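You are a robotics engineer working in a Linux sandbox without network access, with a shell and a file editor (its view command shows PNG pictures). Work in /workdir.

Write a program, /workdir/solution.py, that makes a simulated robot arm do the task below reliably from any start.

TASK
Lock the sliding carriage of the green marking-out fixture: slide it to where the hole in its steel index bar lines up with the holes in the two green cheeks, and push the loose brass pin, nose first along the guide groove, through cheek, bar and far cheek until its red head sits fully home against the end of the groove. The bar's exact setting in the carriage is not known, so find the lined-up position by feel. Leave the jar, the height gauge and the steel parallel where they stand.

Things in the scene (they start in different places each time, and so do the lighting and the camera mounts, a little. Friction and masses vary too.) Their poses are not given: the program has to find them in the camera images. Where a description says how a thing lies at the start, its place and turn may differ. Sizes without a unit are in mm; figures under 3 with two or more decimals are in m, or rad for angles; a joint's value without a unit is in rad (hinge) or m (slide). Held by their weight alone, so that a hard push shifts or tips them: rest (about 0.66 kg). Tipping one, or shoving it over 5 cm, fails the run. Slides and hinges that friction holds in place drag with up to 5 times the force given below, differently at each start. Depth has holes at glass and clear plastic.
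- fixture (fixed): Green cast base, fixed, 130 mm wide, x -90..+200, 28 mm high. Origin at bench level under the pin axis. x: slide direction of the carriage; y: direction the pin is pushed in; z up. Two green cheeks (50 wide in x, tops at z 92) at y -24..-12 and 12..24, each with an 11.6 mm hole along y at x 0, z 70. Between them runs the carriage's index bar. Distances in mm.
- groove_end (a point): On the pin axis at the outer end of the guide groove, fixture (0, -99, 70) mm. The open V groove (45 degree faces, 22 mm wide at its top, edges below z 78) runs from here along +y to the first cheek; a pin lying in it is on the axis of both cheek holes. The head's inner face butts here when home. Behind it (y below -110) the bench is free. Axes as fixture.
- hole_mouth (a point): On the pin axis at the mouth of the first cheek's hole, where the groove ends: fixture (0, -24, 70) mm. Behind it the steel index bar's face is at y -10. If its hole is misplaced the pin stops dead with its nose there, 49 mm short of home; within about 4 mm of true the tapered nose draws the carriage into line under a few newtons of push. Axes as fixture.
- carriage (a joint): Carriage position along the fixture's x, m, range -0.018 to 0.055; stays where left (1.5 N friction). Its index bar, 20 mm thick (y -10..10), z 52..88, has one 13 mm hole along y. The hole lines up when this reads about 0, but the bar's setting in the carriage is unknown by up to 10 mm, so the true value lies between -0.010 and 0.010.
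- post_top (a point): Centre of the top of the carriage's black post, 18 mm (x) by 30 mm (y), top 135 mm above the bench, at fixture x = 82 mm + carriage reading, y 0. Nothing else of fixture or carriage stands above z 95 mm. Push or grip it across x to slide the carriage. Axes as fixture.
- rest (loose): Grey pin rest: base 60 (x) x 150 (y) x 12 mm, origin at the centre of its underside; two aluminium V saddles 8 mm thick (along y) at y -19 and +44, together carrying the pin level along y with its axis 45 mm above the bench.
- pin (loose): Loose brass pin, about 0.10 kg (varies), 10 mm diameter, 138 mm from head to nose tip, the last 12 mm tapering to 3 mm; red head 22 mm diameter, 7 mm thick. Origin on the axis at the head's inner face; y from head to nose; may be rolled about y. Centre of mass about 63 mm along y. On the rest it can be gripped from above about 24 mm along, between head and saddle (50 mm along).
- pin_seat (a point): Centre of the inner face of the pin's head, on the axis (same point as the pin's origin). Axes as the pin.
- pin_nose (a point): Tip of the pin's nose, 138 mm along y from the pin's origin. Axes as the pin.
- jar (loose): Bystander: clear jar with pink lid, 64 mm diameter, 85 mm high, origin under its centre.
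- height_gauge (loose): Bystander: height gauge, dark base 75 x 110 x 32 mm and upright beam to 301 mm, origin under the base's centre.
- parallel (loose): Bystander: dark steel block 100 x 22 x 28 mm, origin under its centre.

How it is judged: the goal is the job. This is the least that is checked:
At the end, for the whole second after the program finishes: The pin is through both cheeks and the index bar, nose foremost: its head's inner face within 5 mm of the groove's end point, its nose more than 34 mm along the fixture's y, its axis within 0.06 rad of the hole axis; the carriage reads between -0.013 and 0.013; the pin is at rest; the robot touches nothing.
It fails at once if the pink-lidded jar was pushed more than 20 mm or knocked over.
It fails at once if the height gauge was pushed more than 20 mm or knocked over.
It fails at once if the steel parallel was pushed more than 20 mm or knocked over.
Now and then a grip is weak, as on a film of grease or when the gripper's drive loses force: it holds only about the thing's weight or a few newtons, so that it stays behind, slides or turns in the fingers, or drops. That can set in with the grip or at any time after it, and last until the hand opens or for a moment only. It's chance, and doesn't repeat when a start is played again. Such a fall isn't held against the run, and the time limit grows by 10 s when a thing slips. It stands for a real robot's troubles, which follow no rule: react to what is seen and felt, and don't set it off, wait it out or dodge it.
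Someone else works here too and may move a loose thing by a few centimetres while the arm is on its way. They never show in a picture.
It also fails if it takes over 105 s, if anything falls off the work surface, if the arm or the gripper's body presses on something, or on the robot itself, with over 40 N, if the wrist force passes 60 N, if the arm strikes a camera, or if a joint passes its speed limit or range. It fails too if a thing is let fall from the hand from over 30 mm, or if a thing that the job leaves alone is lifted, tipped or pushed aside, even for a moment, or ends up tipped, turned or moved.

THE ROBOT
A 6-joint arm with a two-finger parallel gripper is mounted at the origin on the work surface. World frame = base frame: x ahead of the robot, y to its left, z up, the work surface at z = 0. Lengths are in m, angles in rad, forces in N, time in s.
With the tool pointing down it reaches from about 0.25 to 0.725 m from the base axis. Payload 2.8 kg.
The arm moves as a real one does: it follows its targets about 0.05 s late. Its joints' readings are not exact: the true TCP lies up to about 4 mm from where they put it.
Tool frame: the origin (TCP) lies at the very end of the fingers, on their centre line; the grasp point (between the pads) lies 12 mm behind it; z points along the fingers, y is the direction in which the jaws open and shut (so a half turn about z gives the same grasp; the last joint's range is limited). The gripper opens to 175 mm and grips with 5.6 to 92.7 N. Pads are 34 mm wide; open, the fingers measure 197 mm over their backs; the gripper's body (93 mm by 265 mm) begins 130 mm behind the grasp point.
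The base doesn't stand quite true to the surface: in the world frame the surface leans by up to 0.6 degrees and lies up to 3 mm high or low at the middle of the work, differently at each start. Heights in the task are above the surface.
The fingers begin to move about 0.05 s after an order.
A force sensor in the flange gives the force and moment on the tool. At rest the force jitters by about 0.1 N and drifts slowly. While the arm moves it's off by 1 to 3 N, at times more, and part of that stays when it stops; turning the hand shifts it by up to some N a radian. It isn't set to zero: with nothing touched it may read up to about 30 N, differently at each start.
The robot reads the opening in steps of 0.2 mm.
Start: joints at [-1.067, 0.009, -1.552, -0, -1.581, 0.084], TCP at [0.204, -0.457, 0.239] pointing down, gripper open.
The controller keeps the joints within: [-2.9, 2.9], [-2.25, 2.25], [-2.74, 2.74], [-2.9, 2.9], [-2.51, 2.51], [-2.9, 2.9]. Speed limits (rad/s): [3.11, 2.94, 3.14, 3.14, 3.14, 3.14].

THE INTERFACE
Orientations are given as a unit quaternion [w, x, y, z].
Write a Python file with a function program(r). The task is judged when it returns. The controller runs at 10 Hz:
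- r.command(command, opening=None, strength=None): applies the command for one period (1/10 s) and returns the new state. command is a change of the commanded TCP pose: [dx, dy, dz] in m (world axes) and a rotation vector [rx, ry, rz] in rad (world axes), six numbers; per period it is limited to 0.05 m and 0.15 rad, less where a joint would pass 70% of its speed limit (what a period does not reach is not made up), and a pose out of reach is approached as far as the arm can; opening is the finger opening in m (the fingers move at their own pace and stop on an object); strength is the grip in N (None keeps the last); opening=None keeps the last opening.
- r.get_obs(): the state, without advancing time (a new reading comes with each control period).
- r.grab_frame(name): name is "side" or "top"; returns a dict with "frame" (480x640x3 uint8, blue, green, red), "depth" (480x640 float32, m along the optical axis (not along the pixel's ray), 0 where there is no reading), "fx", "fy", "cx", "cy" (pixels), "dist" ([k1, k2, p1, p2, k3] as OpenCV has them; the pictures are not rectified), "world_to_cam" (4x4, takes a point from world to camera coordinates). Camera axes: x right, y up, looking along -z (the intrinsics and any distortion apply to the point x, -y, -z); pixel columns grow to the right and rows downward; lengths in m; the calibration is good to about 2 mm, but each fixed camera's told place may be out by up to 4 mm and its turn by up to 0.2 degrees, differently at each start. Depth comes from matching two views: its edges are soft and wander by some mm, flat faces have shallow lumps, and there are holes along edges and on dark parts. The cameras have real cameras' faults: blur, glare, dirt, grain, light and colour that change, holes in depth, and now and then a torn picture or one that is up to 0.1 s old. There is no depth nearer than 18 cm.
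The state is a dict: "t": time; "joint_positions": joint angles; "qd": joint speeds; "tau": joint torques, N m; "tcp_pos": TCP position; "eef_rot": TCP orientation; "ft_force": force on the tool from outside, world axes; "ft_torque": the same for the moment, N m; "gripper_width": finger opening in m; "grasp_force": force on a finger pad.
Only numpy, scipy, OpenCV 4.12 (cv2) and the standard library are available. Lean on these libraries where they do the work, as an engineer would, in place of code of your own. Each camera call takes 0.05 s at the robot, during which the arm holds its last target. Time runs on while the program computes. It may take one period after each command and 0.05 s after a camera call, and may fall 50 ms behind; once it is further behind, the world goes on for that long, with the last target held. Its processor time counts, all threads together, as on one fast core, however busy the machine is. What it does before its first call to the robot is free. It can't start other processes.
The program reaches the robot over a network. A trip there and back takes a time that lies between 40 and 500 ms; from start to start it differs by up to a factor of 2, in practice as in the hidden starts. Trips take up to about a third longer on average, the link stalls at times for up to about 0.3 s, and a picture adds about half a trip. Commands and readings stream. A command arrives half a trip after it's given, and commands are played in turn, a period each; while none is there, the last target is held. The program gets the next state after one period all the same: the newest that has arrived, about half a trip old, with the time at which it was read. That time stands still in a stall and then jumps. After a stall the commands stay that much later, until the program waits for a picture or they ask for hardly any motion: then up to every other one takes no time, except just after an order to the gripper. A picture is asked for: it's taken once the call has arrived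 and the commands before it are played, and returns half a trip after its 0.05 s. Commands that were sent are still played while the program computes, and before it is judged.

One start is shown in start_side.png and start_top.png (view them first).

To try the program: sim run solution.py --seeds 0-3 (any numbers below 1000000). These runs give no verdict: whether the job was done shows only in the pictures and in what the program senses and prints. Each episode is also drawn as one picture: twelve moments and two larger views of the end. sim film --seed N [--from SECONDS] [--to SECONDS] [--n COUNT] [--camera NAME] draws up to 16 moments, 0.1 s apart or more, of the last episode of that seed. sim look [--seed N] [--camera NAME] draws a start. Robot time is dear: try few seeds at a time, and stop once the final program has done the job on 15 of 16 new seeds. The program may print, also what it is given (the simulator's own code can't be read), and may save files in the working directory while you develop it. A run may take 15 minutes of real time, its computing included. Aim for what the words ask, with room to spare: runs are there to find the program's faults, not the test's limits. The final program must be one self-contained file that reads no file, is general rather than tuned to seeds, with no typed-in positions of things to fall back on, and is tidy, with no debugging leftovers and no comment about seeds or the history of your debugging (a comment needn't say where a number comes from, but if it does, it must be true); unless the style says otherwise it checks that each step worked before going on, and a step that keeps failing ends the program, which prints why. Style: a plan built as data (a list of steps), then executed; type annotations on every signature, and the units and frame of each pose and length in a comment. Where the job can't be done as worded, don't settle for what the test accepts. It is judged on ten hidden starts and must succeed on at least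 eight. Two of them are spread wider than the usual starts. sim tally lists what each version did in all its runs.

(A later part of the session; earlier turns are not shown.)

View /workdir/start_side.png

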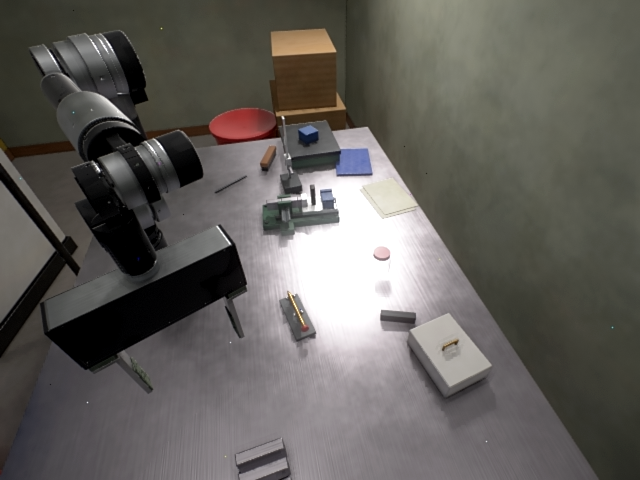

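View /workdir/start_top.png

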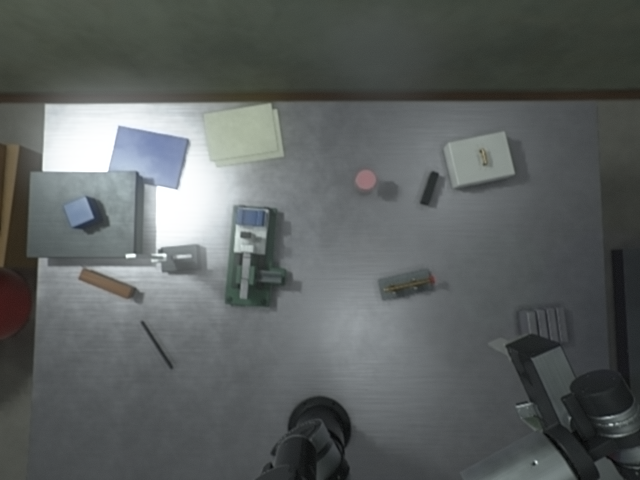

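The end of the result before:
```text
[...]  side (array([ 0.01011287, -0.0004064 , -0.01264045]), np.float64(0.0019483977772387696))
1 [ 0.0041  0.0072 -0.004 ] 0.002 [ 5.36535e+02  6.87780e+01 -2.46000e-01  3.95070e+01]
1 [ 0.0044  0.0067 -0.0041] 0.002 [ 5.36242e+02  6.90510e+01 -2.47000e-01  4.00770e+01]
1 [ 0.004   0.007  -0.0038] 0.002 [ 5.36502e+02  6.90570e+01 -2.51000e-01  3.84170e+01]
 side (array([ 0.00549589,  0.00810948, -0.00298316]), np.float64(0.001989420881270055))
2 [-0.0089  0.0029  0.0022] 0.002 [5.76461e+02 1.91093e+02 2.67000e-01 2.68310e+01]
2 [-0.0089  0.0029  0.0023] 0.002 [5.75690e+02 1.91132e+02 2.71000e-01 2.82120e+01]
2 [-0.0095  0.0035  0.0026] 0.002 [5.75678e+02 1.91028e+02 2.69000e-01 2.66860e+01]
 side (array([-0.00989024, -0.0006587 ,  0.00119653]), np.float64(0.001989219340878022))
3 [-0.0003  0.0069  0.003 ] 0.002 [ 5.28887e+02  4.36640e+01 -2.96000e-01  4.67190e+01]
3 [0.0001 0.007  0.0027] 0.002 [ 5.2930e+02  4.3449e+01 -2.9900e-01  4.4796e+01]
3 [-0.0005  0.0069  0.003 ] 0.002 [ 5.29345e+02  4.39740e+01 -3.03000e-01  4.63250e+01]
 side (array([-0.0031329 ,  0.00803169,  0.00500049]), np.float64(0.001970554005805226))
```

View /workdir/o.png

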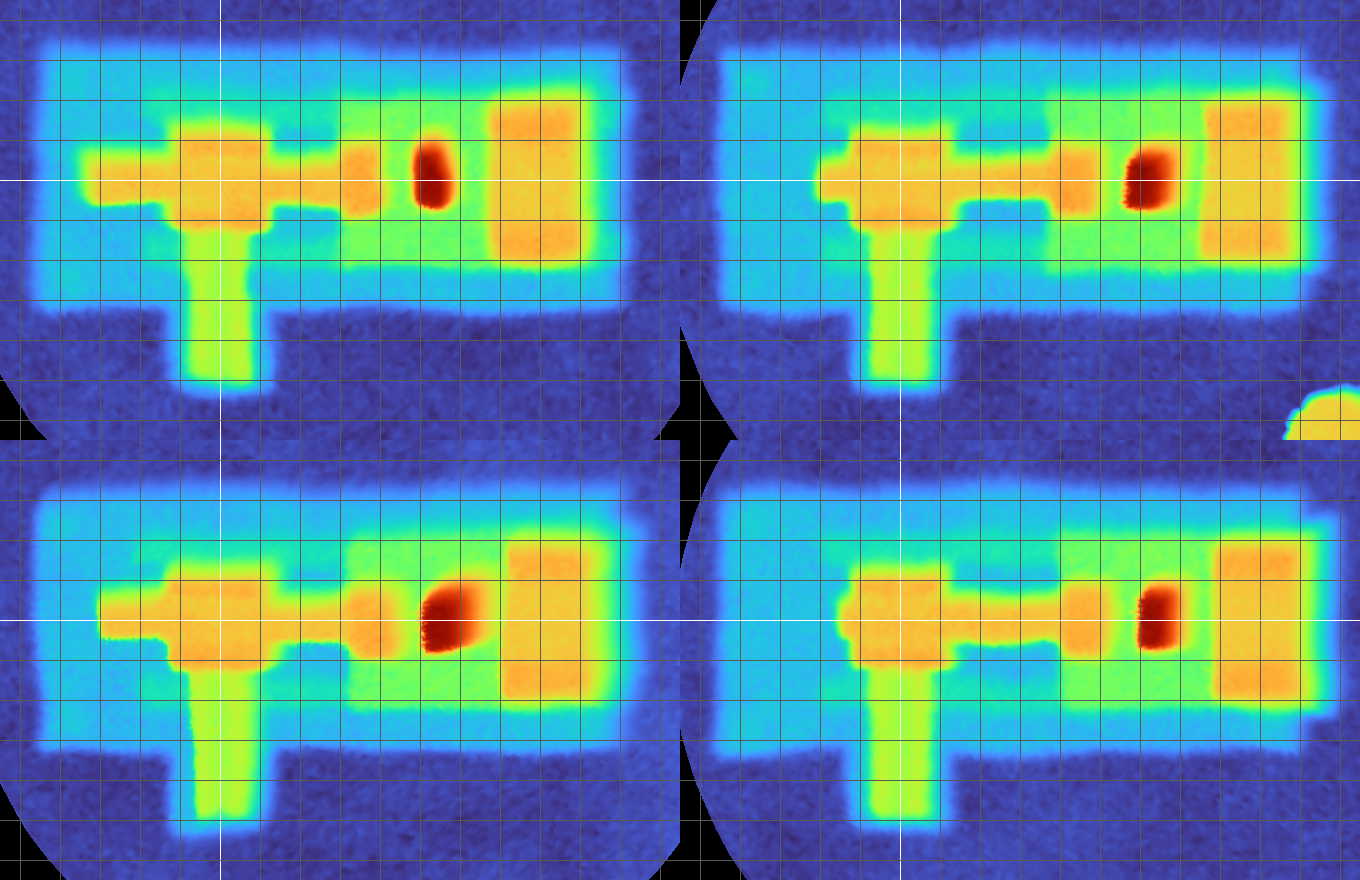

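```bash
cd /workdir; cat > exp1.py <<'E'
import numpy as np, pickle
from scipy.spatial.transform import Rotation as Rot
def program(r):
    fx,fy,a,c=np.load('data/p3.npy'); O=np.array([fx,fy,0])/1e3
    Rf=Rot.from_euler('z',a); W=lambda x,y,z:O+Rf.apply(np.array([x,y,z])/1e3)+[0,0,.003]
    o=r.get_obs(); pos=o['tcp_pos'].copy(); rot=Rot.from_quat(np.roll(o['eef_rot'],-1))
    log=[]; S={'pos':pos,'rot':rot,'tag':''}
    def step(p=None,R=None,**k):
        p=S['pos'] if p is None else p; R=S['rot'] if R is None else R
        o=r.command(np.r_[p-S['pos'],(R*S['rot'].inv()).as_rotvec()],**k); S['pos']=p;S['rot']=R
        log.append((S['tag'],Rf.inv().apply(p-O)*1e3,Rf.inv().apply(o['tcp_pos']-O)*1e3,Rf.inv().apply(o['ft_force']),Rf.inv().apply(o['ft_torque']),o)); return o
    def move(p,T,R=None,**k):
        p0,R0=S['pos'],S['rot']; R=R0 if R is None else R; v=(R*R0.inv()).as_rotvec(); n=int(T*10)
        for i in range(1,n+1):
            s=.5-.5*np.cos(np.pi*i/n); step(p0+s*(p-p0),Rot.from_rotvec(s*v)*R0,**k)
    def wait(n,**k):
        for i in range(n): o=step(**k)
        return o
    def touch(d,v,th,n=90):
        f0=wait(5)['ft_force']; d=Rf.apply(d)
        for i in range(n):
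            o=step(S['pos']+d*v/10)
            if -(o['ft_force']-f0)@d>th: break
        wait(6)
    Rg=Rot.from_euler('z',a-np.pi/2)*Rot.from_euler('x',np.pi)
    fr=[]
    S['tag']='go'; move(W(0,0,200),2.5,Rg,opening=0.,strength=20); move(W(0,0,103),1)
    S['tag']='z'; touch([0,0,-1],.004,4)
    S['tag']='go'; move(W(0,0,110),.4); move(W(0,-80,110),.8,opening=.06); wait(5); move(W(0,-80,62),.8); wait(5)
    fr.append(r.grab_frame('side'))
    S['tag']='pinch'; wait(15,opening=0.,strength=5.6)
    for i in range(10): step(S['pos']+Rf.apply([.0005,0,0]))
    wait(4)
    for i in range(20): step(S['pos']+Rf.apply([-.0005,0,0]))
    wait(4)
    S['tag']='go'; wait(5,opening=.06); move(W(0,-135,62),.8); wait(8,opening=0.,strength=30); move(W(0,-127,62),.3)
    S['tag']='y'; touch([0,1,0],.004,4)
    fr.append(r.grab_frame('side'))
    S['tag']='go'; move(W(0,-135,62),.4); move(W(0,-135,165),.8,opening=.05); move(W(82+c,0,165),1.2); move(W(82+c,0,113),.7); wait(3)
    S['tag']='post'; wait(10,opening=0.,strength=25); move(W(82,0,113),1.2); wait(6); wait(5,opening=.05); move(W(82,0,200),.8)
    fr.append(r.grab_frame('side')); fr.append(r.grab_frame('top'))
    pickle.dump((log,fr),open('data/exp1.pkl','wb'))
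E
sim run exp1.py --seeds 0; cat > pl.py <<'E'
import pickle,numpy as np,cv2
np.set_printoptions(precision=2,suppress=True,linewidth=200,floatmode='fixed')
log,fr=pickle.load(open('data/exp1.pkl','rb'))
f0=log[0][3]
for i,(t,c,p,f,m,o) in enumerate(log):
    if t!='go' or i%3==0 or i<40: print(i,t,round(o['t'],2),c,p,f-f0,round(o['gripper_width']*1e3,1),round(o['grasp_force'],1))
cv2.imwrite('o.png',np.vstack([np.hstack([f['frame'] for f in fr[:2]]),np.hstack([f['frame'] for f in fr[2:]])]))
E
python3 pl.py
```

View /workdir/o.png

```text
seed 0: ran (32.34 s)
  peaks (forces smoothed over 0.04 s; joint_speed as a share of its limit): {'wrist_N': 17.73, 'joint_speed': 0.42}
seed 0 drawn, picture: /workdir/pics/film_5_0.png
1 run
0 go 0.0 [-160.74 -572.56  238.11] [-161.38 -574.83  238.25] [0.00 0.00 0.00] 174.9 0.0
1 go 0.12 [-158.85 -565.80  237.69] [-161.37 -574.85  238.26] [0.22 0.05 0.07] 174.9 0.0
2 go 0.21 [-155.71 -554.64  237.01] [-161.04 -574.58  238.49] [-0.40 -0.50  0.03] 168.0 0.0
3 go 0.27 [-151.40 -539.28  236.07] [-160.40 -572.88  238.65] [-0.09 -1.94  0.19] 155.5 0.0
4 go 0.4 [-145.97 -519.94  234.88] [-157.86 -560.65  237.58] [-0.48 -0.60  0.21] 122.7 0.0
5 go 0.52 [-139.51 -496.93  233.47] [-153.85 -546.80  237.08] [ 0.15 -1.11 -0.38] 93.2 0.0
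6 go 0.62 [-132.12 -470.62  231.86] [-148.60 -527.69  235.78] [-0.27 -0.39 -0.45] 65.8 0.0
7 go 0.72 [-123.93 -441.42  230.07] [-143.01 -507.85  234.70] [ 0.22 -0.92 -0.29] 42.6 0.0
8 go 0.8 [-115.05 -409.79  228.13] [-137.23 -487.36  233.56] [ 0.19 -0.54 -0.33] 21.5 0.0
9 go 0.93 [-105.63 -376.23  226.07] [-127.41 -452.60  231.60] [ 1.45 -0.56 -0.82] 1.9 0.0
10 go 1.02 [ -95.81 -341.27  223.93] [-118.71 -421.84  229.85] [ 3.17  0.89 -0.10] 0.4 0.0
11 go 1.11 [ -85.76 -305.46  221.73] [-111.01 -394.56  228.30] [ 2.05  0.07 -0.23] 0.4 0.0
12 go 1.2 [ -75.62 -269.37  219.52] [-102.16 -363.19  226.50] [ 2.79  0.68 -0.45] 0.4 0.0
13 go 1.29 [ -65.57 -233.56  217.32] [ -93.06 -330.77  224.60] [ 1.81 -1.22 -0.06] 0.4 0.0
14 go 1.4 [ -55.76 -198.60  215.18] [ -81.98 -291.75  222.80] [2.99 0.86 0.31] 0.4 0.0
15 go 1.49 [ -46.33 -165.04  213.12] [ -73.68 -258.54  220.63] [3.34 0.31 0.20] 0.4 0.0
16 go 1.62 [ -37.45 -133.41  211.18] [ -60.94 -211.27  217.30] [4.05 0.16 1.16] 0.4 0.0
17 go 1.73 [ -29.26 -104.21  209.39] [ -52.21 -179.85  215.30] [ 4.23 -0.93 -0.27] 0.4 0.0
18 go 1.79 [-21.87 -77.90 207.78] [ -46.10 -158.28  214.05] [ 3.57 -0.25 -0.63] 0.4 0.0
19 go 1.93 [-15.41 -54.89 206.37] [ -34.56 -117.13  211.47] [ 6.05 -0.08 -0.05] 0.4 0.0
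20 go 2.02 [ -9.98 -35.55 205.18] [-26.85 -89.45 209.64] [ 5.80 -0.34 -0.56] 0.4 0.0
21 go 2.09 [ -5.67 -20.18 204.24] [-22.18 -72.65 208.55] [ 5.56 -0.23 -0.35] 0.4 0.0
22 go 2.2 [ -2.54  -9.03 203.55] [-15.46 -48.78 206.99] [ 4.81 -0.91 -0.09] 0.4 0.0
23 go 2.31 [ -0.64  -2.27 203.14] [-10.00 -29.33 205.69] [ 5.95 -0.28  0.54] 0.4 0.0
24 go 2.41 [  0.00  -0.00 203.00] [ -6.12 -15.58 204.76] [ 6.52 -0.73 -0.37] 0.4 0.0
25 go 2.48 [  0.00  -0.00 200.63] [ -3.95  -8.00 204.27] [ 6.04 -0.85 -0.36] 0.4 0.0
26 go 2.61 [  0.00  -0.00 193.74] [ -1.31  -1.00 203.65] [ 6.61 -0.84 -0.32] 0.4 0.0
27 go 2.72 [  0.00  -0.00 183.01] [ -0.15   0.32 203.06] [ 5.72 -1.11 -0.44] 0.4 0.0
28 go 2.77 [  0.00  -0.00 169.49] [  0.92   0.84 202.52] [ 6.27 -1.43  1.40] 0.4 0.0
29 go 2.92 [  0.00  -0.00 154.50] [  0.88   0.84 190.06] [ 7.04 -1.29  0.41] 0.4 0.0
30 go 2.99 [  0.00  -0.00 139.51] [  0.39   0.58 181.28] [ 6.04 -2.13  0.62] 0.4 0.0
31 go 3.12 [  0.00  -0.00 125.99] [ -0.08   0.33 162.60] [ 6.49 -1.42 -0.06] 0.4 0.0
32 go 3.2 [  0.00  -0.00 115.26] [ -0.30   0.25 149.71] [ 5.81 -1.94 -0.02] 0.4 0.0
33 go 3.32 [  0.00   0.00 108.37] [ -0.64   0.08 133.50] [ 6.44 -2.25  0.17] 0.4 0.0
34 go 3.41 [  0.00   0.00 106.00] [ -0.31   0.17 122.31] [ 5.50 -1.90 -0.27] 0.4 0.0
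35 z 3.52 [  0.00   0.00 106.00] [ -0.51  -0.06 111.87] [ 5.93 -1.30 -1.07] 0.4 0.0
36 z 3.62 [  0.00   0.00 106.00] [ -0.51  -0.06 106.77] [ 5.85 -1.80 -1.26] 0.4 0.0
37 z 3.69 [  0.00   0.00 106.00] [ -0.25   0.06 105.85] [ 6.16 -1.49 -0.62] 0.4 0.0
38 z 3.83 [  0.00   0.00 106.00] [ -0.18   0.10 105.86] [ 5.88 -1.62  0.10] 0.4 0.0
39 z 3.91 [  0.00   0.00 106.00] [ -0.19   0.11 105.86] [ 6.10 -1.27 -0.19] 0.4 0.0
40 z 4.03 [  0.00   0.00 105.60] [ -0.12  -0.01 105.88] [ 5.94 -1.51  0.06] 0.4 0.0
41 z 4.12 [  0.00   0.00 105.20] [ -0.12  -0.03 105.87] [ 6.05 -1.63  0.04] 0.4 0.0
42 z 4.22 [  0.00   0.00 104.80] [ -0.13  -0.02 105.87] [ 6.20 -1.27  0.31] 0.4 0.0
43 z 4.29 [  0.00   0.00 104.40] [ -0.04   0.02 105.87] [ 5.70 -1.44 -0.06] 0.4 0.0
44 z 4.42 [  0.00   0.00 104.00] [  0.40   0.25 105.80] [ 5.86 -1.42 -0.05] 0.4 0.0
45 z 4.52 [  0.00   0.00 103.60] [  0.30   0.19 105.43] [ 5.87 -1.60 -0.15] 0.4 0.0
46 z 4.62 [  0.00   0.00 103.20] [  0.21   0.14 105.00] [ 5.86 -1.75  0.05] 0.4 0.0
47 z 4.72 [  0.00   0.00 102.80] [  0.21   0.15 104.70] [ 6.11 -1.37  0.09] 0.4 0.0
48 z 4.78 [  0.00   0.00 102.40] [  0.21   0.16 104.49] [ 5.84 -1.60 -0.09] 0.4 0.0
49 z 4.92 [  0.00   0.00 102.00] [  0.09   0.09 103.60] [ 6.03 -1.48 -0.01] 0.4 0.0
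50 z 5.02 [  0.00   0.00 101.60] [  0.03   0.06 103.05] [ 5.91 -1.62  0.05] 0.4 0.0
51 z 5.11 [  0.00   0.00 101.20] [  0.01   0.06 102.62] [ 5.86 -1.74  0.29] 0.4 0.0
52 z 5.21 [  0.00   0.00 100.80] [  0.04  -0.07 102.18] [ 6.00 -1.74  0.08] 0.4 0.0
53 z 5.32 [  0.00   0.00 100.40] [  0.09  -0.17 101.73] [ 6.02 -1.64  0.07] 0.4 0.0
54 z 5.42 [  0.00   0.00 100.00] [  0.08  -0.18 101.32] [ 6.01 -1.37 -0.02] 0.4 0.0
55 z 5.53 [ 0.00  0.00 99.60] [  0.07  -0.20 100.89] [ 6.20 -1.81  0.20] 0.4 0.0
56 z 5.62 [ 0.00  0.00 99.20] [  0.08  -0.18 100.52] [ 5.89 -1.44  0.44] 0.4 0.0
57 z 5.72 [ 0.00  0.00 98.80] [  0.08  -0.19 100.08] [ 6.36 -1.63  0.34] 0.4 0.0
58 z 5.83 [ 0.00  0.00 98.40] [ 0.06 -0.18 99.69] [ 6.13 -1.50  0.04] 0.4 0.0
59 z 5.92 [ 0.00  0.00 98.00] [ 0.08 -0.18 99.32] [ 6.45 -1.37  0.16] 0.4 0.0
60 z 6.01 [ 0.00  0.00 97.60] [ 0.07 -0.18 98.95] [ 6.03 -1.26  0.21] 0.4 0.0
61 z 6.12 [ 0.00  0.00 97.20] [ 0.08 -0.16 98.50] [ 6.09 -1.27  0.05] 0.4 0.0
62 z 6.22 [ 0.00  0.00 96.80] [ 0.07 -0.18 98.11] [ 6.20 -1.58  0.10] 0.4 0.0
63 z 6.33 [ 0.00  0.00 96.40] [ 0.07 -0.18 97.67] [ 6.20 -1.60  0.23] 0.4 0.0
64 z 6.41 [ 0.00  0.00 96.00] [ 0.07 -0.18 97.34] [ 6.27 -1.26  0.13] 0.4 0.0
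65 z 6.52 [ 0.00  0.00 95.60] [ 0.08 -0.18 96.92] [ 6.08 -1.54  0.17] 0.4 0.0
66 z 6.62 [ 0.00  0.00 95.20] [ 0.06 -0.18 96.51] [ 5.98 -1.09  0.27] 0.4 0.0
67 z 6.72 [ 0.00  0.00 94.80] [ 0.07 -0.19 96.08] [ 6.39 -1.25  0.32] 0.4 0.0
68 z 6.81 [ 0.00  0.00 94.40] [ 0.07 -0.18 95.75] [ 6.14 -1.54  0.04] 0.4 0.0
69 z 6.92 [ 0.00  0.00 94.00] [ 0.08 -0.17 95.31] [ 5.74 -1.41  0.26] 0.4 0.0
70 z 7.03 [ 0.00  0.00 93.60] [ 0.08 -0.19 94.88] [ 6.08 -1.38 -0.04] 0.4 0.0
71 z 7.12 [ 0.00  0.00 93.20] [ 0.07 -0.20 94.47] [ 5.84 -1.57  0.32] 0.4 0.0
72 z 7.22 [ 0.00  0.00 92.80] [ 0.07 -0.18 94.12] [ 5.85 -1.26  0.15] 0.4 0.0
73 z 7.33 [ 0.00  0.00 92.40] [ 0.07 -0.19 93.68] [ 6.33 -1.24  0.23] 0.4 0.0
74 z 7.42 [ 0.00  0.00 92.00] [ 0.08 -0.19 93.32] [ 5.90 -1.51 -0.09] 0.4 0.0
75 z 7.49 [ 0.00  0.00 91.60] [ 0.09 -0.18 93.17] [ 5.66 -1.59  4.58] 0.4 2.3
76 z 7.58 [ 0.00  0.00 91.60] [ 0.08 -0.19 93.13] [ 4.82 -1.97  6.85] 0.4 3.4
77 z 7.71 [ 0.00  0.00 91.60] [ 0.09 -0.17 93.12] [ 3.38 -2.38 11.53] 0.4 5.7
78 z 7.82 [ 0.00  0.00 91.60] [ 0.08 -0.19 93.09] [ 3.01 -2.18 13.13] 0.4 6.6
79 z 7.91 [ 0.00  0.00 91.60] [ 0.09 -0.18 93.10] [ 3.04 -2.55 13.02] 0.4 6.6
80 z 8.03 [ 0.00  0.00 91.60] [ 0.10 -0.17 93.10] [ 3.19 -2.60 13.19] 0.4 6.6
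81 z 8.12 [ 0.00  0.00 91.60] [ 0.08 -0.19 93.10] [ 3.00 -2.38 13.10] 0.4 6.6
84 go 8.43 [  0.00   0.00 109.87] [ 0.09 -0.17 93.10] [ 3.23 -2.39 12.96] 0.4 6.6
87 go 8.69 [ -0.00 -11.72 113.00] [ -0.23  -0.34 108.27] [ 6.01 -1.60  1.15] 0.4 0.0
90 go 9.01 [ -0.00 -55.31 113.00] [  0.60 -14.65 113.73] [ 6.04 -0.40  0.44] 46.4 0.0
93 go 9.32 [  0.00 -80.00 113.00] [ -0.74 -63.13 113.69] [ 6.27 -1.47 -0.04] 60.0 0.0
96 go 9.62 [  0.00 -80.00 113.00] [ -0.01 -81.02 113.42] [ 5.83 -0.84 -0.06] 60.0 0.0
99 go 9.93 [  0.00 -80.00 111.17] [  0.20 -80.96 113.44] [ 6.40 -1.47  0.05] 60.0 0.0
102 go 10.22 [  0.00 -80.00  89.00] [  1.12 -80.04 111.31] [ 5.89 -1.55  0.93] 60.0 0.0
105 go 10.5 [  0.00 -80.00  66.83] [  0.00 -80.16  87.18] [ 6.19 -1.59  0.66] 60.0 0.0
108 go 10.82 [  0.00 -80.00  65.00] [ -0.42 -80.29  65.43] [ 5.99 -1.94 -0.30] 60.0 0.0
111 go 11.08 [  0.00 -80.00  65.00] [ -0.13 -80.19  64.88] [ 6.20 -1.49  0.06] 60.0 0.0
112 pinch 11.57 [  0.00 -80.00  65.00] [ -0.14 -80.20  64.88] [ 5.95 -1.49  0.22] 60.0 0.0
113 pinch 11.63 [  0.00 -80.00  65.00] [ -0.13 -80.18  64.88] [ 5.87 -1.57  0.40] 60.0 0.0
114 pinch 11.78 [  0.00 -80.00  65.00] [ -0.13 -80.20  64.89] [ 6.23 -1.24  0.14] 49.7 0.0
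115 pinch 11.87 [  0.00 -80.00  65.00] [ -1.94 -80.16  64.67] [-7.14 -2.68  5.54] 36.8 5.9
116 pinch 11.97 [  0.00 -80.00  65.00] [ -2.20 -80.11  64.67] [-5.17 -3.42  4.94] 36.4 5.7
117 pinch 12.05 [  0.00 -80.00  65.00] [ -2.19 -80.10  64.67] [-4.88 -3.68  4.82] 36.4 5.6
118 pinch 12.18 [  0.00 -80.00  65.00] [ -2.19 -80.11  64.66] [-4.77 -3.77  4.92] 36.4 5.6
119 pinch 12.28 [  0.00 -80.00  65.00] [ -2.18 -80.10  64.68] [-4.67 -3.78  4.79] 36.4 5.6
120 pinch 12.38 [  0.00 -80.00  65.00] [ -2.18 -80.10  64.67] [-4.94 -3.39  4.60] 36.4 5.6
121 pinch 12.44 [  0.00 -80.00  65.00] [ -2.18 -80.10  64.69] [-5.07 -3.25  4.96] 36.4 5.6
122 pinch 12.55 [  0.00 -80.00  65.00] [ -2.17 -80.11  64.68] [-4.80 -3.59  5.04] 36.4 5.6
123 pinch 12.68 [  0.00 -80.00  65.00] [ -2.19 -80.11  64.67] [-4.84 -3.52  4.89] 36.4 5.6
124 pinch 12.78 [  0.00 -80.00  65.00] [ -2.19 -80.11  64.66] [-5.04 -3.60  4.87] 36.4 5.6
125 pinch 12.84 [  0.00 -80.00  65.00] [ -2.19 -80.11  64.67] [-4.76 -3.53  5.07] 36.4 5.6
126 pinch 12.97 [  0.00 -80.00  65.00] [ -2.18 -80.09  64.69] [-4.90 -3.37  4.80] 36.4 5.6
127 pinch 13.07 [  0.50 -80.00  65.00] [ -2.19 -80.10  64.68] [-4.65 -3.37  4.94] 36.4 5.6
128 pinch 13.18 [  1.00 -80.00  65.00] [ -2.17 -80.12  64.67] [-4.86 -3.50  4.82] 36.4 5.6
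129 pinch 13.28 [  1.50 -80.00  65.00] [ -2.19 -80.11  64.67] [-4.77 -3.50  4.73] 36.4 5.6
130 pinch 13.38 [  2.00 -80.00  65.00] [ -2.18 -80.11  64.67] [-4.64 -3.46  4.87] 36.4 5.6
131 pinch 13.47 [  2.50 -80.00  65.00] [ -2.15 -80.10  64.61] [-5.22 -3.75  7.48] 36.4 5.7
132 pinch 13.56 [  3.00 -80.00  65.00] [ -1.95 -80.08  64.63] [-5.14 -5.34  6.87] 36.8 5.7
133 pinch 13.65 [  3.50 -80.00  65.00] [ -1.73 -80.02  64.60] [-5.12 -6.84  7.21] 37.4 5.7
134 pinch 13.74 [  4.00 -80.00  65.00] [ -1.49 -79.95  64.58] [-4.82 -8.63  7.75] 37.8 5.7
135 pinch 13.88 [  4.50 -80.00  65.00] [ -1.13 -79.88  64.55] [ -5.32 -10.88   8.37] 38.5 5.7
136 pinch 13.97 [  5.00 -80.00  65.00] [ -0.87 -79.85  64.54] [ -5.67 -12.02   8.74] 39.1 5.8
137 pinch 14.07 [  5.00 -80.00  65.00] [ -0.37 -79.79  64.53] [ -5.46 -12.53   8.18] 40.1 5.8
138 pinch 14.18 [  5.00 -80.00  65.00] [  0.02 -79.67  64.44] [ -5.75 -12.75   7.90] 40.8 5.8
139 pinch 14.27 [  5.00 -80.00  65.00] [  0.32 -79.55  64.39] [ -5.25 -11.99   7.56] 41.4 5.6
140 pinch 14.38 [  5.00 -80.00  65.00] [  0.27 -79.56  64.35] [ -5.61 -11.91   8.04] 41.4 5.7
141 pinch 14.45 [  4.50 -80.00  65.00] [  0.30 -79.57  64.36] [ -5.56 -12.09   7.87] 41.4 5.7
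142 pinch 14.55 [  4.00 -80.00  65.00] [  0.28 -79.59  64.35] [ -5.58 -11.95   7.93] 41.4 5.7
143 pinch 14.67 [  3.50 -80.00  65.00] [  0.29 -79.57  64.35] [ -5.40 -12.12   8.00] 41.4 5.7
144 pinch 14.76 [  3.00 -80.00  65.00] [  0.28 -79.58  64.35] [ -5.34 -11.98   7.73] 41.4 5.7
145 pinch 14.87 [  2.50 -80.00  65.00] [  0.28 -79.59  64.36] [ -5.63 -11.78   7.71] 41.4 5.7
146 pinch 14.97 [  2.00 -80.00  65.00] [  0.07 -79.59  64.28] [-5.36 -9.50  9.54] 41.0 5.7
147 pinch 15.07 [  1.50 -80.00  65.00] [ -0.36 -79.69  64.33] [-5.35 -5.99  8.34] 39.9 5.7
148 pinch 15.16 [  1.00 -80.00  65.00] [ -0.76 -79.78  64.34] [-5.46 -3.16  7.24] 39.3 5.6
149 pinch 15.25 [  0.50 -80.00  65.00] [ -1.24 -79.80  64.35] [-5.15 -2.08  7.47] 38.2 5.6
150 pinch 15.34 [  0.00 -80.00  65.00] [ -1.73 -79.81  64.35] [-5.23 -1.66  6.83] 37.4 5.6
151 pinch 15.47 [ -0.50 -80.00  65.00] [ -2.42 -79.85  64.33] [-5.00 -0.74  6.64] 35.9 5.6
152 pinch 15.55 [ -1.00 -80.00  65.00] [ -2.86 -79.86  64.34] [-4.95 -0.87  6.42] 35.1 5.6
153 pinch 15.66 [ -1.50 -80.00  65.00] [ -3.46 -79.84  64.33] [-4.42 -0.37  6.33] 33.9 5.6
154 pinch 15.78 [ -2.00 -80.00  65.00] [ -4.10 -79.85  64.33] [-4.83  0.01  6.36] 32.6 5.6
155 pinch 15.87 [ -2.50 -80.00  65.00] [ -4.59 -79.84  64.33] [-5.06  0.23  6.67] 31.6 5.6
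156 pinch 15.97 [ -3.00 -80.00  65.00] [ -4.94 -79.83  64.38] [-1.84 -0.37  4.39] 30.9 5.6
157 pinch 16.07 [ -3.50 -80.00  65.00] [ -4.98 -79.81  64.39] [-0.36 -1.59  3.75] 30.9 5.6
158 pinch 16.17 [ -4.00 -80.00  65.00] [ -5.01 -79.79  64.39] [ 1.39 -2.49  2.58] 30.9 5.6
159 pinch 16.25 [ -4.50 -80.00  65.00] [ -5.02 -79.77  64.42] [ 2.08 -3.47  1.86] 30.9 5.6
160 pinch 16.38 [ -5.00 -80.00  65.00] [ -5.04 -79.72  64.46] [ 2.79 -5.24 -0.89] 30.9 5.6
161 pinch 16.4 [ -5.00 -80.00  65.00] [ -5.02 -79.74  64.49] [ 2.77 -4.59 -1.46] 30.9 5.6
162 pinch 16.57 [ -5.00 -80.00  65.00] [ -5.04 -79.74  64.65] [ 5.00 -3.43 -5.75] 30.9 5.6
163 pinch 16.65 [ -5.00 -80.00  65.00] [ -5.04 -79.73  64.75] [ 5.62 -3.15 -7.47] 30.9 5.6
164 pinch 16.76 [ -5.00 -80.00  65.00] [ -5.05 -79.74  64.77] [ 5.52 -2.58 -8.65] 30.9 5.6
165 go 16.86 [ -5.00 -80.00  65.00] [ -5.03 -79.75  64.78] [ 5.49 -2.40 -8.65] 30.9 5.6
168 go 17.16 [ -5.00 -80.00  65.00] [ -4.61 -79.85  65.45] [ 6.29 -1.27  0.50] 51.8 0.0
171 go 17.48 [ -4.27 -88.05  65.00] [ -4.55 -79.79  65.61] [ 6.01 -1.18 -0.10] 60.0 0.0
174 go 17.73 [  -1.54 -118.02   65.00] [ -2.97 -85.29  66.59] [ 5.49 -0.05  0.02] 60.0 0.0
177 go 18.07 [   0.00 -135.00   65.00] [  -0.72 -122.90   65.55] [ 6.04 -1.06  0.18] 60.0 0.0
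180 go 18.36 [   0.00 -135.00   65.00] [   0.23 -135.72   65.32] [ 6.19 -1.26  0.03] 58.1 0.0
183 go 18.66 [   0.00 -135.00   65.00] [   0.24 -135.75   65.32] [ 6.49 -1.49 -0.33] 1.7 0.0
186 go 18.98 [   0.00 -133.00   65.00] [   0.24 -135.74   65.32] [ 6.10 -1.77 -0.02] 0.4 0.0
189 y 19.23 [   0.00 -127.00   65.00] [  -0.09 -133.34   65.31] [ 5.72 -1.65  0.42] 0.4 0.0
190 y 19.38 [   0.00 -127.00   65.00] [  -0.82 -128.14   65.32] [ 5.74 -1.45 -0.55] 0.4 0.0
191 y 19.45 [   0.00 -127.00   65.00] [  -0.80 -126.82   65.43] [ 5.82 -0.94  0.21] 0.4 0.0
192 y 19.57 [   0.00 -127.00   65.00] [  -0.35 -126.64   65.55] [ 6.46 -1.58  0.41] 0.4 0.0
193 y 19.66 [   0.00 -127.00   65.00] [  -0.20 -126.62   65.40] [ 5.96 -1.00  0.25] 0.4 0.0
194 y 19.75 [   0.00 -126.60   65.00] [  -0.09 -126.59   65.32] [ 6.15 -1.45  0.15] 0.4 0.0
195 y 19.85 [   0.00 -126.20   65.00] [  -0.19 -126.61   65.28] [ 6.04 -1.44  0.12] 0.4 0.0
196 y 19.97 [   0.00 -125.80   65.00] [  -0.11 -126.59   65.28] [ 6.40 -1.51  0.43] 0.4 0.0
197 y 20.07 [   0.00 -125.40   65.00] [  -0.02 -126.56   65.28] [ 6.36 -1.33  0.13] 0.4 0.0
198 y 20.18 [   0.00 -125.00   65.00] [   0.05 -126.56   65.26] [ 6.47 -1.20  0.49] 0.4 0.0
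199 y 20.27 [   0.00 -124.60   65.00] [   0.13 -126.54   65.27] [ 6.13 -1.22  0.08] 0.4 0.0
200 y 20.35 [   0.00 -124.20   65.00] [   0.18 -126.31   65.28] [ 6.15 -1.58  0.09] 0.4 0.0
201 y 20.44 [   0.00 -123.80   65.00] [   0.12 -125.76   65.27] [ 6.43 -1.27  0.12] 0.4 0.0
202 y 20.56 [   0.00 -123.40   65.00] [   0.07 -124.97   65.26] [ 6.45 -1.51  0.06] 0.4 0.0
203 y 20.68 [   0.00 -123.00   65.00] [   0.08 -124.30   65.28] [ 6.42 -1.46 -0.20] 0.4 0.0
204 y 20.77 [   0.00 -122.60   65.00] [   0.07 -123.82   65.31] [ 6.06 -1.60  0.04] 0.4 0.0
205 y 20.85 [   0.00 -122.20   65.00] [   0.07 -123.49   65.30] [ 6.11 -1.75  0.43] 0.4 0.0
206 y 20.94 [   0.00 -121.80   65.00] [   0.06 -123.10   65.28] [ 6.07 -1.84 -0.08] 0.4 0.0
207 y 21.07 [   0.00 -121.40   65.00] [   0.07 -122.61   65.29] [ 6.07 -1.61  0.14] 0.4 0.0
208 y 21.16 [   0.00 -121.00   65.00] [   0.07 -122.22   65.30] [ 6.15 -1.72 -0.03] 0.4 0.0
209 y 21.27 [   0.00 -120.60   65.00] [   0.07 -121.80   65.29] [ 6.11 -1.36  0.30] 0.4 0.0
210 y 21.34 [   0.00 -120.20   65.00] [   0.09 -121.50   65.29] [ 6.04 -1.58  0.26] 0.4 0.0
211 y 21.47 [   0.00 -119.80   65.00] [   0.10 -120.99   65.30] [ 5.84 -1.58 -0.10] 0.4 0.0
212 y 21.57 [   0.00 -119.40   65.00] [   0.09 -120.58   65.28] [ 6.26 -1.08 -0.23] 0.4 0.0
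213 y 21.66 [   0.00 -119.00   65.00] [   0.04 -120.33   65.29] [ 6.71 -3.70 -0.33] 0.4 1.2
214 y 21.74 [   0.00 -118.60   65.00] [   0.02 -120.19   65.29] [ 7.06 -6.28 -0.12] 0.4 2.3
215 y 21.86 [   0.00 -118.60   65.00] [  -0.02 -120.02   65.27] [ 7.78 -9.65  0.17] 0.4 4.1
216 y 21.98 [   0.00 -118.60   65.00] [  -0.01 -120.00   65.29] [  7.66 -10.49   0.50] 0.4 4.6
217 y 22.07 [   0.00 -118.60   65.00] [  -0.01 -119.99   65.29] [  7.93 -10.88   0.71] 0.4 4.8
218 y 22.15 [   0.00 -118.60   65.00] [  -0.02 -119.98   65.30] [  7.27 -10.84   0.38] 0.4 4.8
219 y 22.15 [   0.00 -118.60   65.00] [  -0.02 -119.98   65.30] [  7.27 -10.84   0.38] 0.4 4.8
220 y 22.37 [   0.00 -118.60   65.00] [  -0.01 -119.97   65.30] [  7.60 -10.57   0.66] 0.4 4.8
222 go 22.97 [   0.00 -126.80   65.00] [  -0.02 -119.99   65.30] [  7.58 -11.20   0.35] 0.4 4.8
225 go 23.27 [   0.00 -135.00   68.92] [   0.26 -130.44   64.88] [ 5.91 -2.74 -0.22] 0.4 0.0
228 go 23.54 [   0.00 -135.00  116.50] [  -2.63 -135.63   71.42] [ 5.55 -0.96 -2.06] 25.9 0.0
231 go 23.86 [   0.00 -135.00  164.08] [  -0.28 -135.11  127.72] [ 6.37 -1.10 -0.51] 50.0 0.0
234 go 24.06 [   8.60 -125.96  168.00] [   0.40 -134.97  160.47] [ 5.99 -1.36  0.09] 50.0 0.0
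237 go 24.44 [ 47.56 -84.97 168.00] [   2.89 -133.20  168.99] [ 3.69 -3.90 -0.24] 50.0 0.0
240 go 24.73 [ 96.24 -33.75 168.00] [  33.26 -100.89  168.93] [ 4.59 -2.66 -0.15] 50.0 0.0
243 go 25.05 [126.14  -2.30 168.00] [ 84.69 -46.38 168.25] [ 6.42 -1.06 -0.19] 50.0 0.0
246 go 25.32 [128.33  -0.00 158.21] [119.89  -9.05 167.23] [ 6.30 -0.53  0.45] 50.0 0.0
249 go 25.66 [128.33  -0.00 125.79] [128.02   0.07 164.20] [ 5.72 -1.20  1.05] 50.0 0.0
252 go 25.78 [128.33  -0.00 116.00] [128.16   0.14 153.91] [ 6.11 -0.83  0.54] 50.0 0.0
255 post 26.27 [128.33  -0.00 116.00] [127.98   0.05 115.81] [ 6.12 -1.60  0.23] 50.0 0.0
256 post 26.36 [128.33  -0.00 116.00] [127.98   0.06 115.81] [ 5.97 -1.61 -0.11] 50.0 0.0
257 post 26.42 [128.33  -0.00 116.00] [127.97   0.06 115.81] [ 6.05 -1.60 -0.14] 50.0 0.0
258 post 26.53 [128.33  -0.00 116.00] [127.98   0.05 115.80] [ 6.02 -1.61  0.02] 34.3 0.0
259 post 26.66 [128.33  -0.00 116.00] [127.85   0.28 115.75] [ 4.56 -2.50  0.13] 18.4 25.0
260 post 26.74 [128.33  -0.00 116.00] [127.84   0.26 115.72] [ 4.51 -2.70 -0.45] 18.4 25.0
261 post 26.85 [128.33  -0.00 116.00] [127.85   0.28 115.75] [ 4.31 -2.74 -0.37] 18.4 25.0
262 post 26.92 [128.33  -0.00 116.00] [127.85   0.29 115.77] [ 4.63 -2.85 -0.49] 18.4 25.0
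263 post 26.92 [128.33  -0.00 116.00] [127.85   0.29 115.77] [ 4.63 -2.85 -0.49] 18.4 25.0
264 post 27.15 [128.33  -0.00 116.00] [127.86   0.26 115.77] [ 4.65 -2.84 -0.37] 18.4 25.0
265 post 27.26 [127.54  -0.00 116.00] [127.85   0.28 115.76] [ 4.62 -2.69 -0.59] 18.4 25.0
266 post 27.36 [125.22  -0.00 116.00] [127.84   0.27 115.75] [ 4.49 -2.85 -0.46] 18.4 25.0
267 post 27.46 [121.54  -0.00 116.00] [127.86   0.27 115.75] [ 4.51 -3.01 -0.65] 18.4 25.0
268 post 27.57 [116.74   0.00 116.00] [127.84   0.25 115.74] [ 7.15 -1.25  0.69] 18.4 25.0
269 post 27.63 [111.16  -0.00 116.00] [127.74   0.25 115.76] [11.32  1.78 -3.24] 18.4 25.0
270 post 27.75 [105.16  -0.00 116.00] [124.23   0.15 115.80] [11.20  6.09 -4.53] 18.4 25.1
271 post 27.87 [ 99.17   0.00 116.00] [118.40   0.08 115.83] [11.37  4.75 -4.87] 18.4 25.1
272 post 27.97 [ 93.58   0.00 116.00] [112.65  -0.05 115.82] [11.23  4.03 -5.68] 18.4 25.1
273 post 28.02 [ 88.78   0.00 116.00] [109.63  -0.09 115.85] [11.49  4.62 -5.64] 18.4 25.1
274 post 28.16 [ 85.10  -0.00 116.00] [100.97  -0.21 115.87] [11.37  3.47 -6.54] 18.4 25.1
275 post 28.27 [ 82.79   0.00 116.00] [ 94.85  -0.32 115.88] [10.33  2.80 -7.15] 18.4 25.0
276 post 28.33 [ 82.00   0.00 116.00] [ 91.58  -0.37 115.90] [11.04  2.58 -6.16] 18.4 25.0
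277 post 28.42 [ 82.00   0.00 116.00] [ 88.14  -0.44 115.91] [10.20  2.03 -6.14] 18.4 25.0
278 post 28.42 [ 82.00   0.00 116.00] [ 88.14  -0.44 115.91] [10.20  2.03 -6.14] 18.4 25.0
279 post 28.42 [ 82.00   0.00 116.00] [ 88.14  -0.44 115.91] [10.20  2.03 -6.14] 18.4 25.0
280 post 28.73 [ 82.00   0.00 116.00] [ 83.60  -0.53 115.94] [10.66  2.36 -6.91] 18.4 25.0
281 post 28.86 [ 82.00   0.00 116.00] [ 83.57  -0.51 115.92] [10.74  2.53 -6.65] 18.4 25.0
282 post 28.97 [ 82.00   0.00 116.00] [ 83.58  -0.50 115.93] [10.86  2.26 -6.74] 18.4 25.0
283 post 29.07 [ 82.00   0.00 116.00] [ 83.57  -0.52 115.93] [10.63  1.87 -6.68] 18.4 25.0
284 post 29.17 [ 82.00   0.00 116.00] [ 83.58  -0.52 115.94] [10.63  2.05 -6.91] 18.4 25.0
285 post 29.27 [ 82.00   0.00 116.00] [ 83.56  -0.69 116.02] [ 5.35 -1.78 -0.23] 25.5 0.0
286 post 29.34 [ 82.00   0.00 116.00] [ 83.64  -0.72 116.15] [ 6.68 -0.85  0.29] 41.4 0.0
287 post 29.44 [ 82.00   0.00 116.00] [ 83.60  -0.48 116.32] [ 6.31 -1.25 -0.18] 48.9 0.0
288 post 29.56 [ 82.00   0.00 119.31] [ 83.07  -0.19 116.47] [ 5.94 -1.22 -0.18] 50.0 0.0
289 post 29.65 [ 82.00   0.00 128.74] [ 82.77  -0.03 116.51] [ 6.41 -1.22 -0.39] 50.0 0.0
290 post 29.73 [ 82.00   0.00 142.85] [ 81.93  -0.23 116.67] [ 6.41 -1.04 -0.21] 50.0 0.0
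291 post 29.86 [ 82.00   0.00 159.50] [ 79.71  -1.08 121.90] [ 5.65 -1.13 -1.61] 50.0 0.0
292 post 29.96 [ 82.00   0.00 176.15] [ 80.70  -0.65 135.18] [ 6.13 -0.71 -1.04] 50.0 0.0
293 post 30.04 [ 82.00   0.00 190.26] [ 81.59  -0.23 149.39] [ 6.17 -1.93 -0.38] 50.0 0.0
294 post 30.15 [ 82.00   0.00 199.69] [ 82.07  -0.03 168.36] [ 5.53 -1.87  0.28] 50.0 0.0
295 post 30.15 [ 82.00   0.00 203.00] [ 82.07  -0.03 168.36] [ 5.53 -1.87  0.28] 50.0 0.0
```

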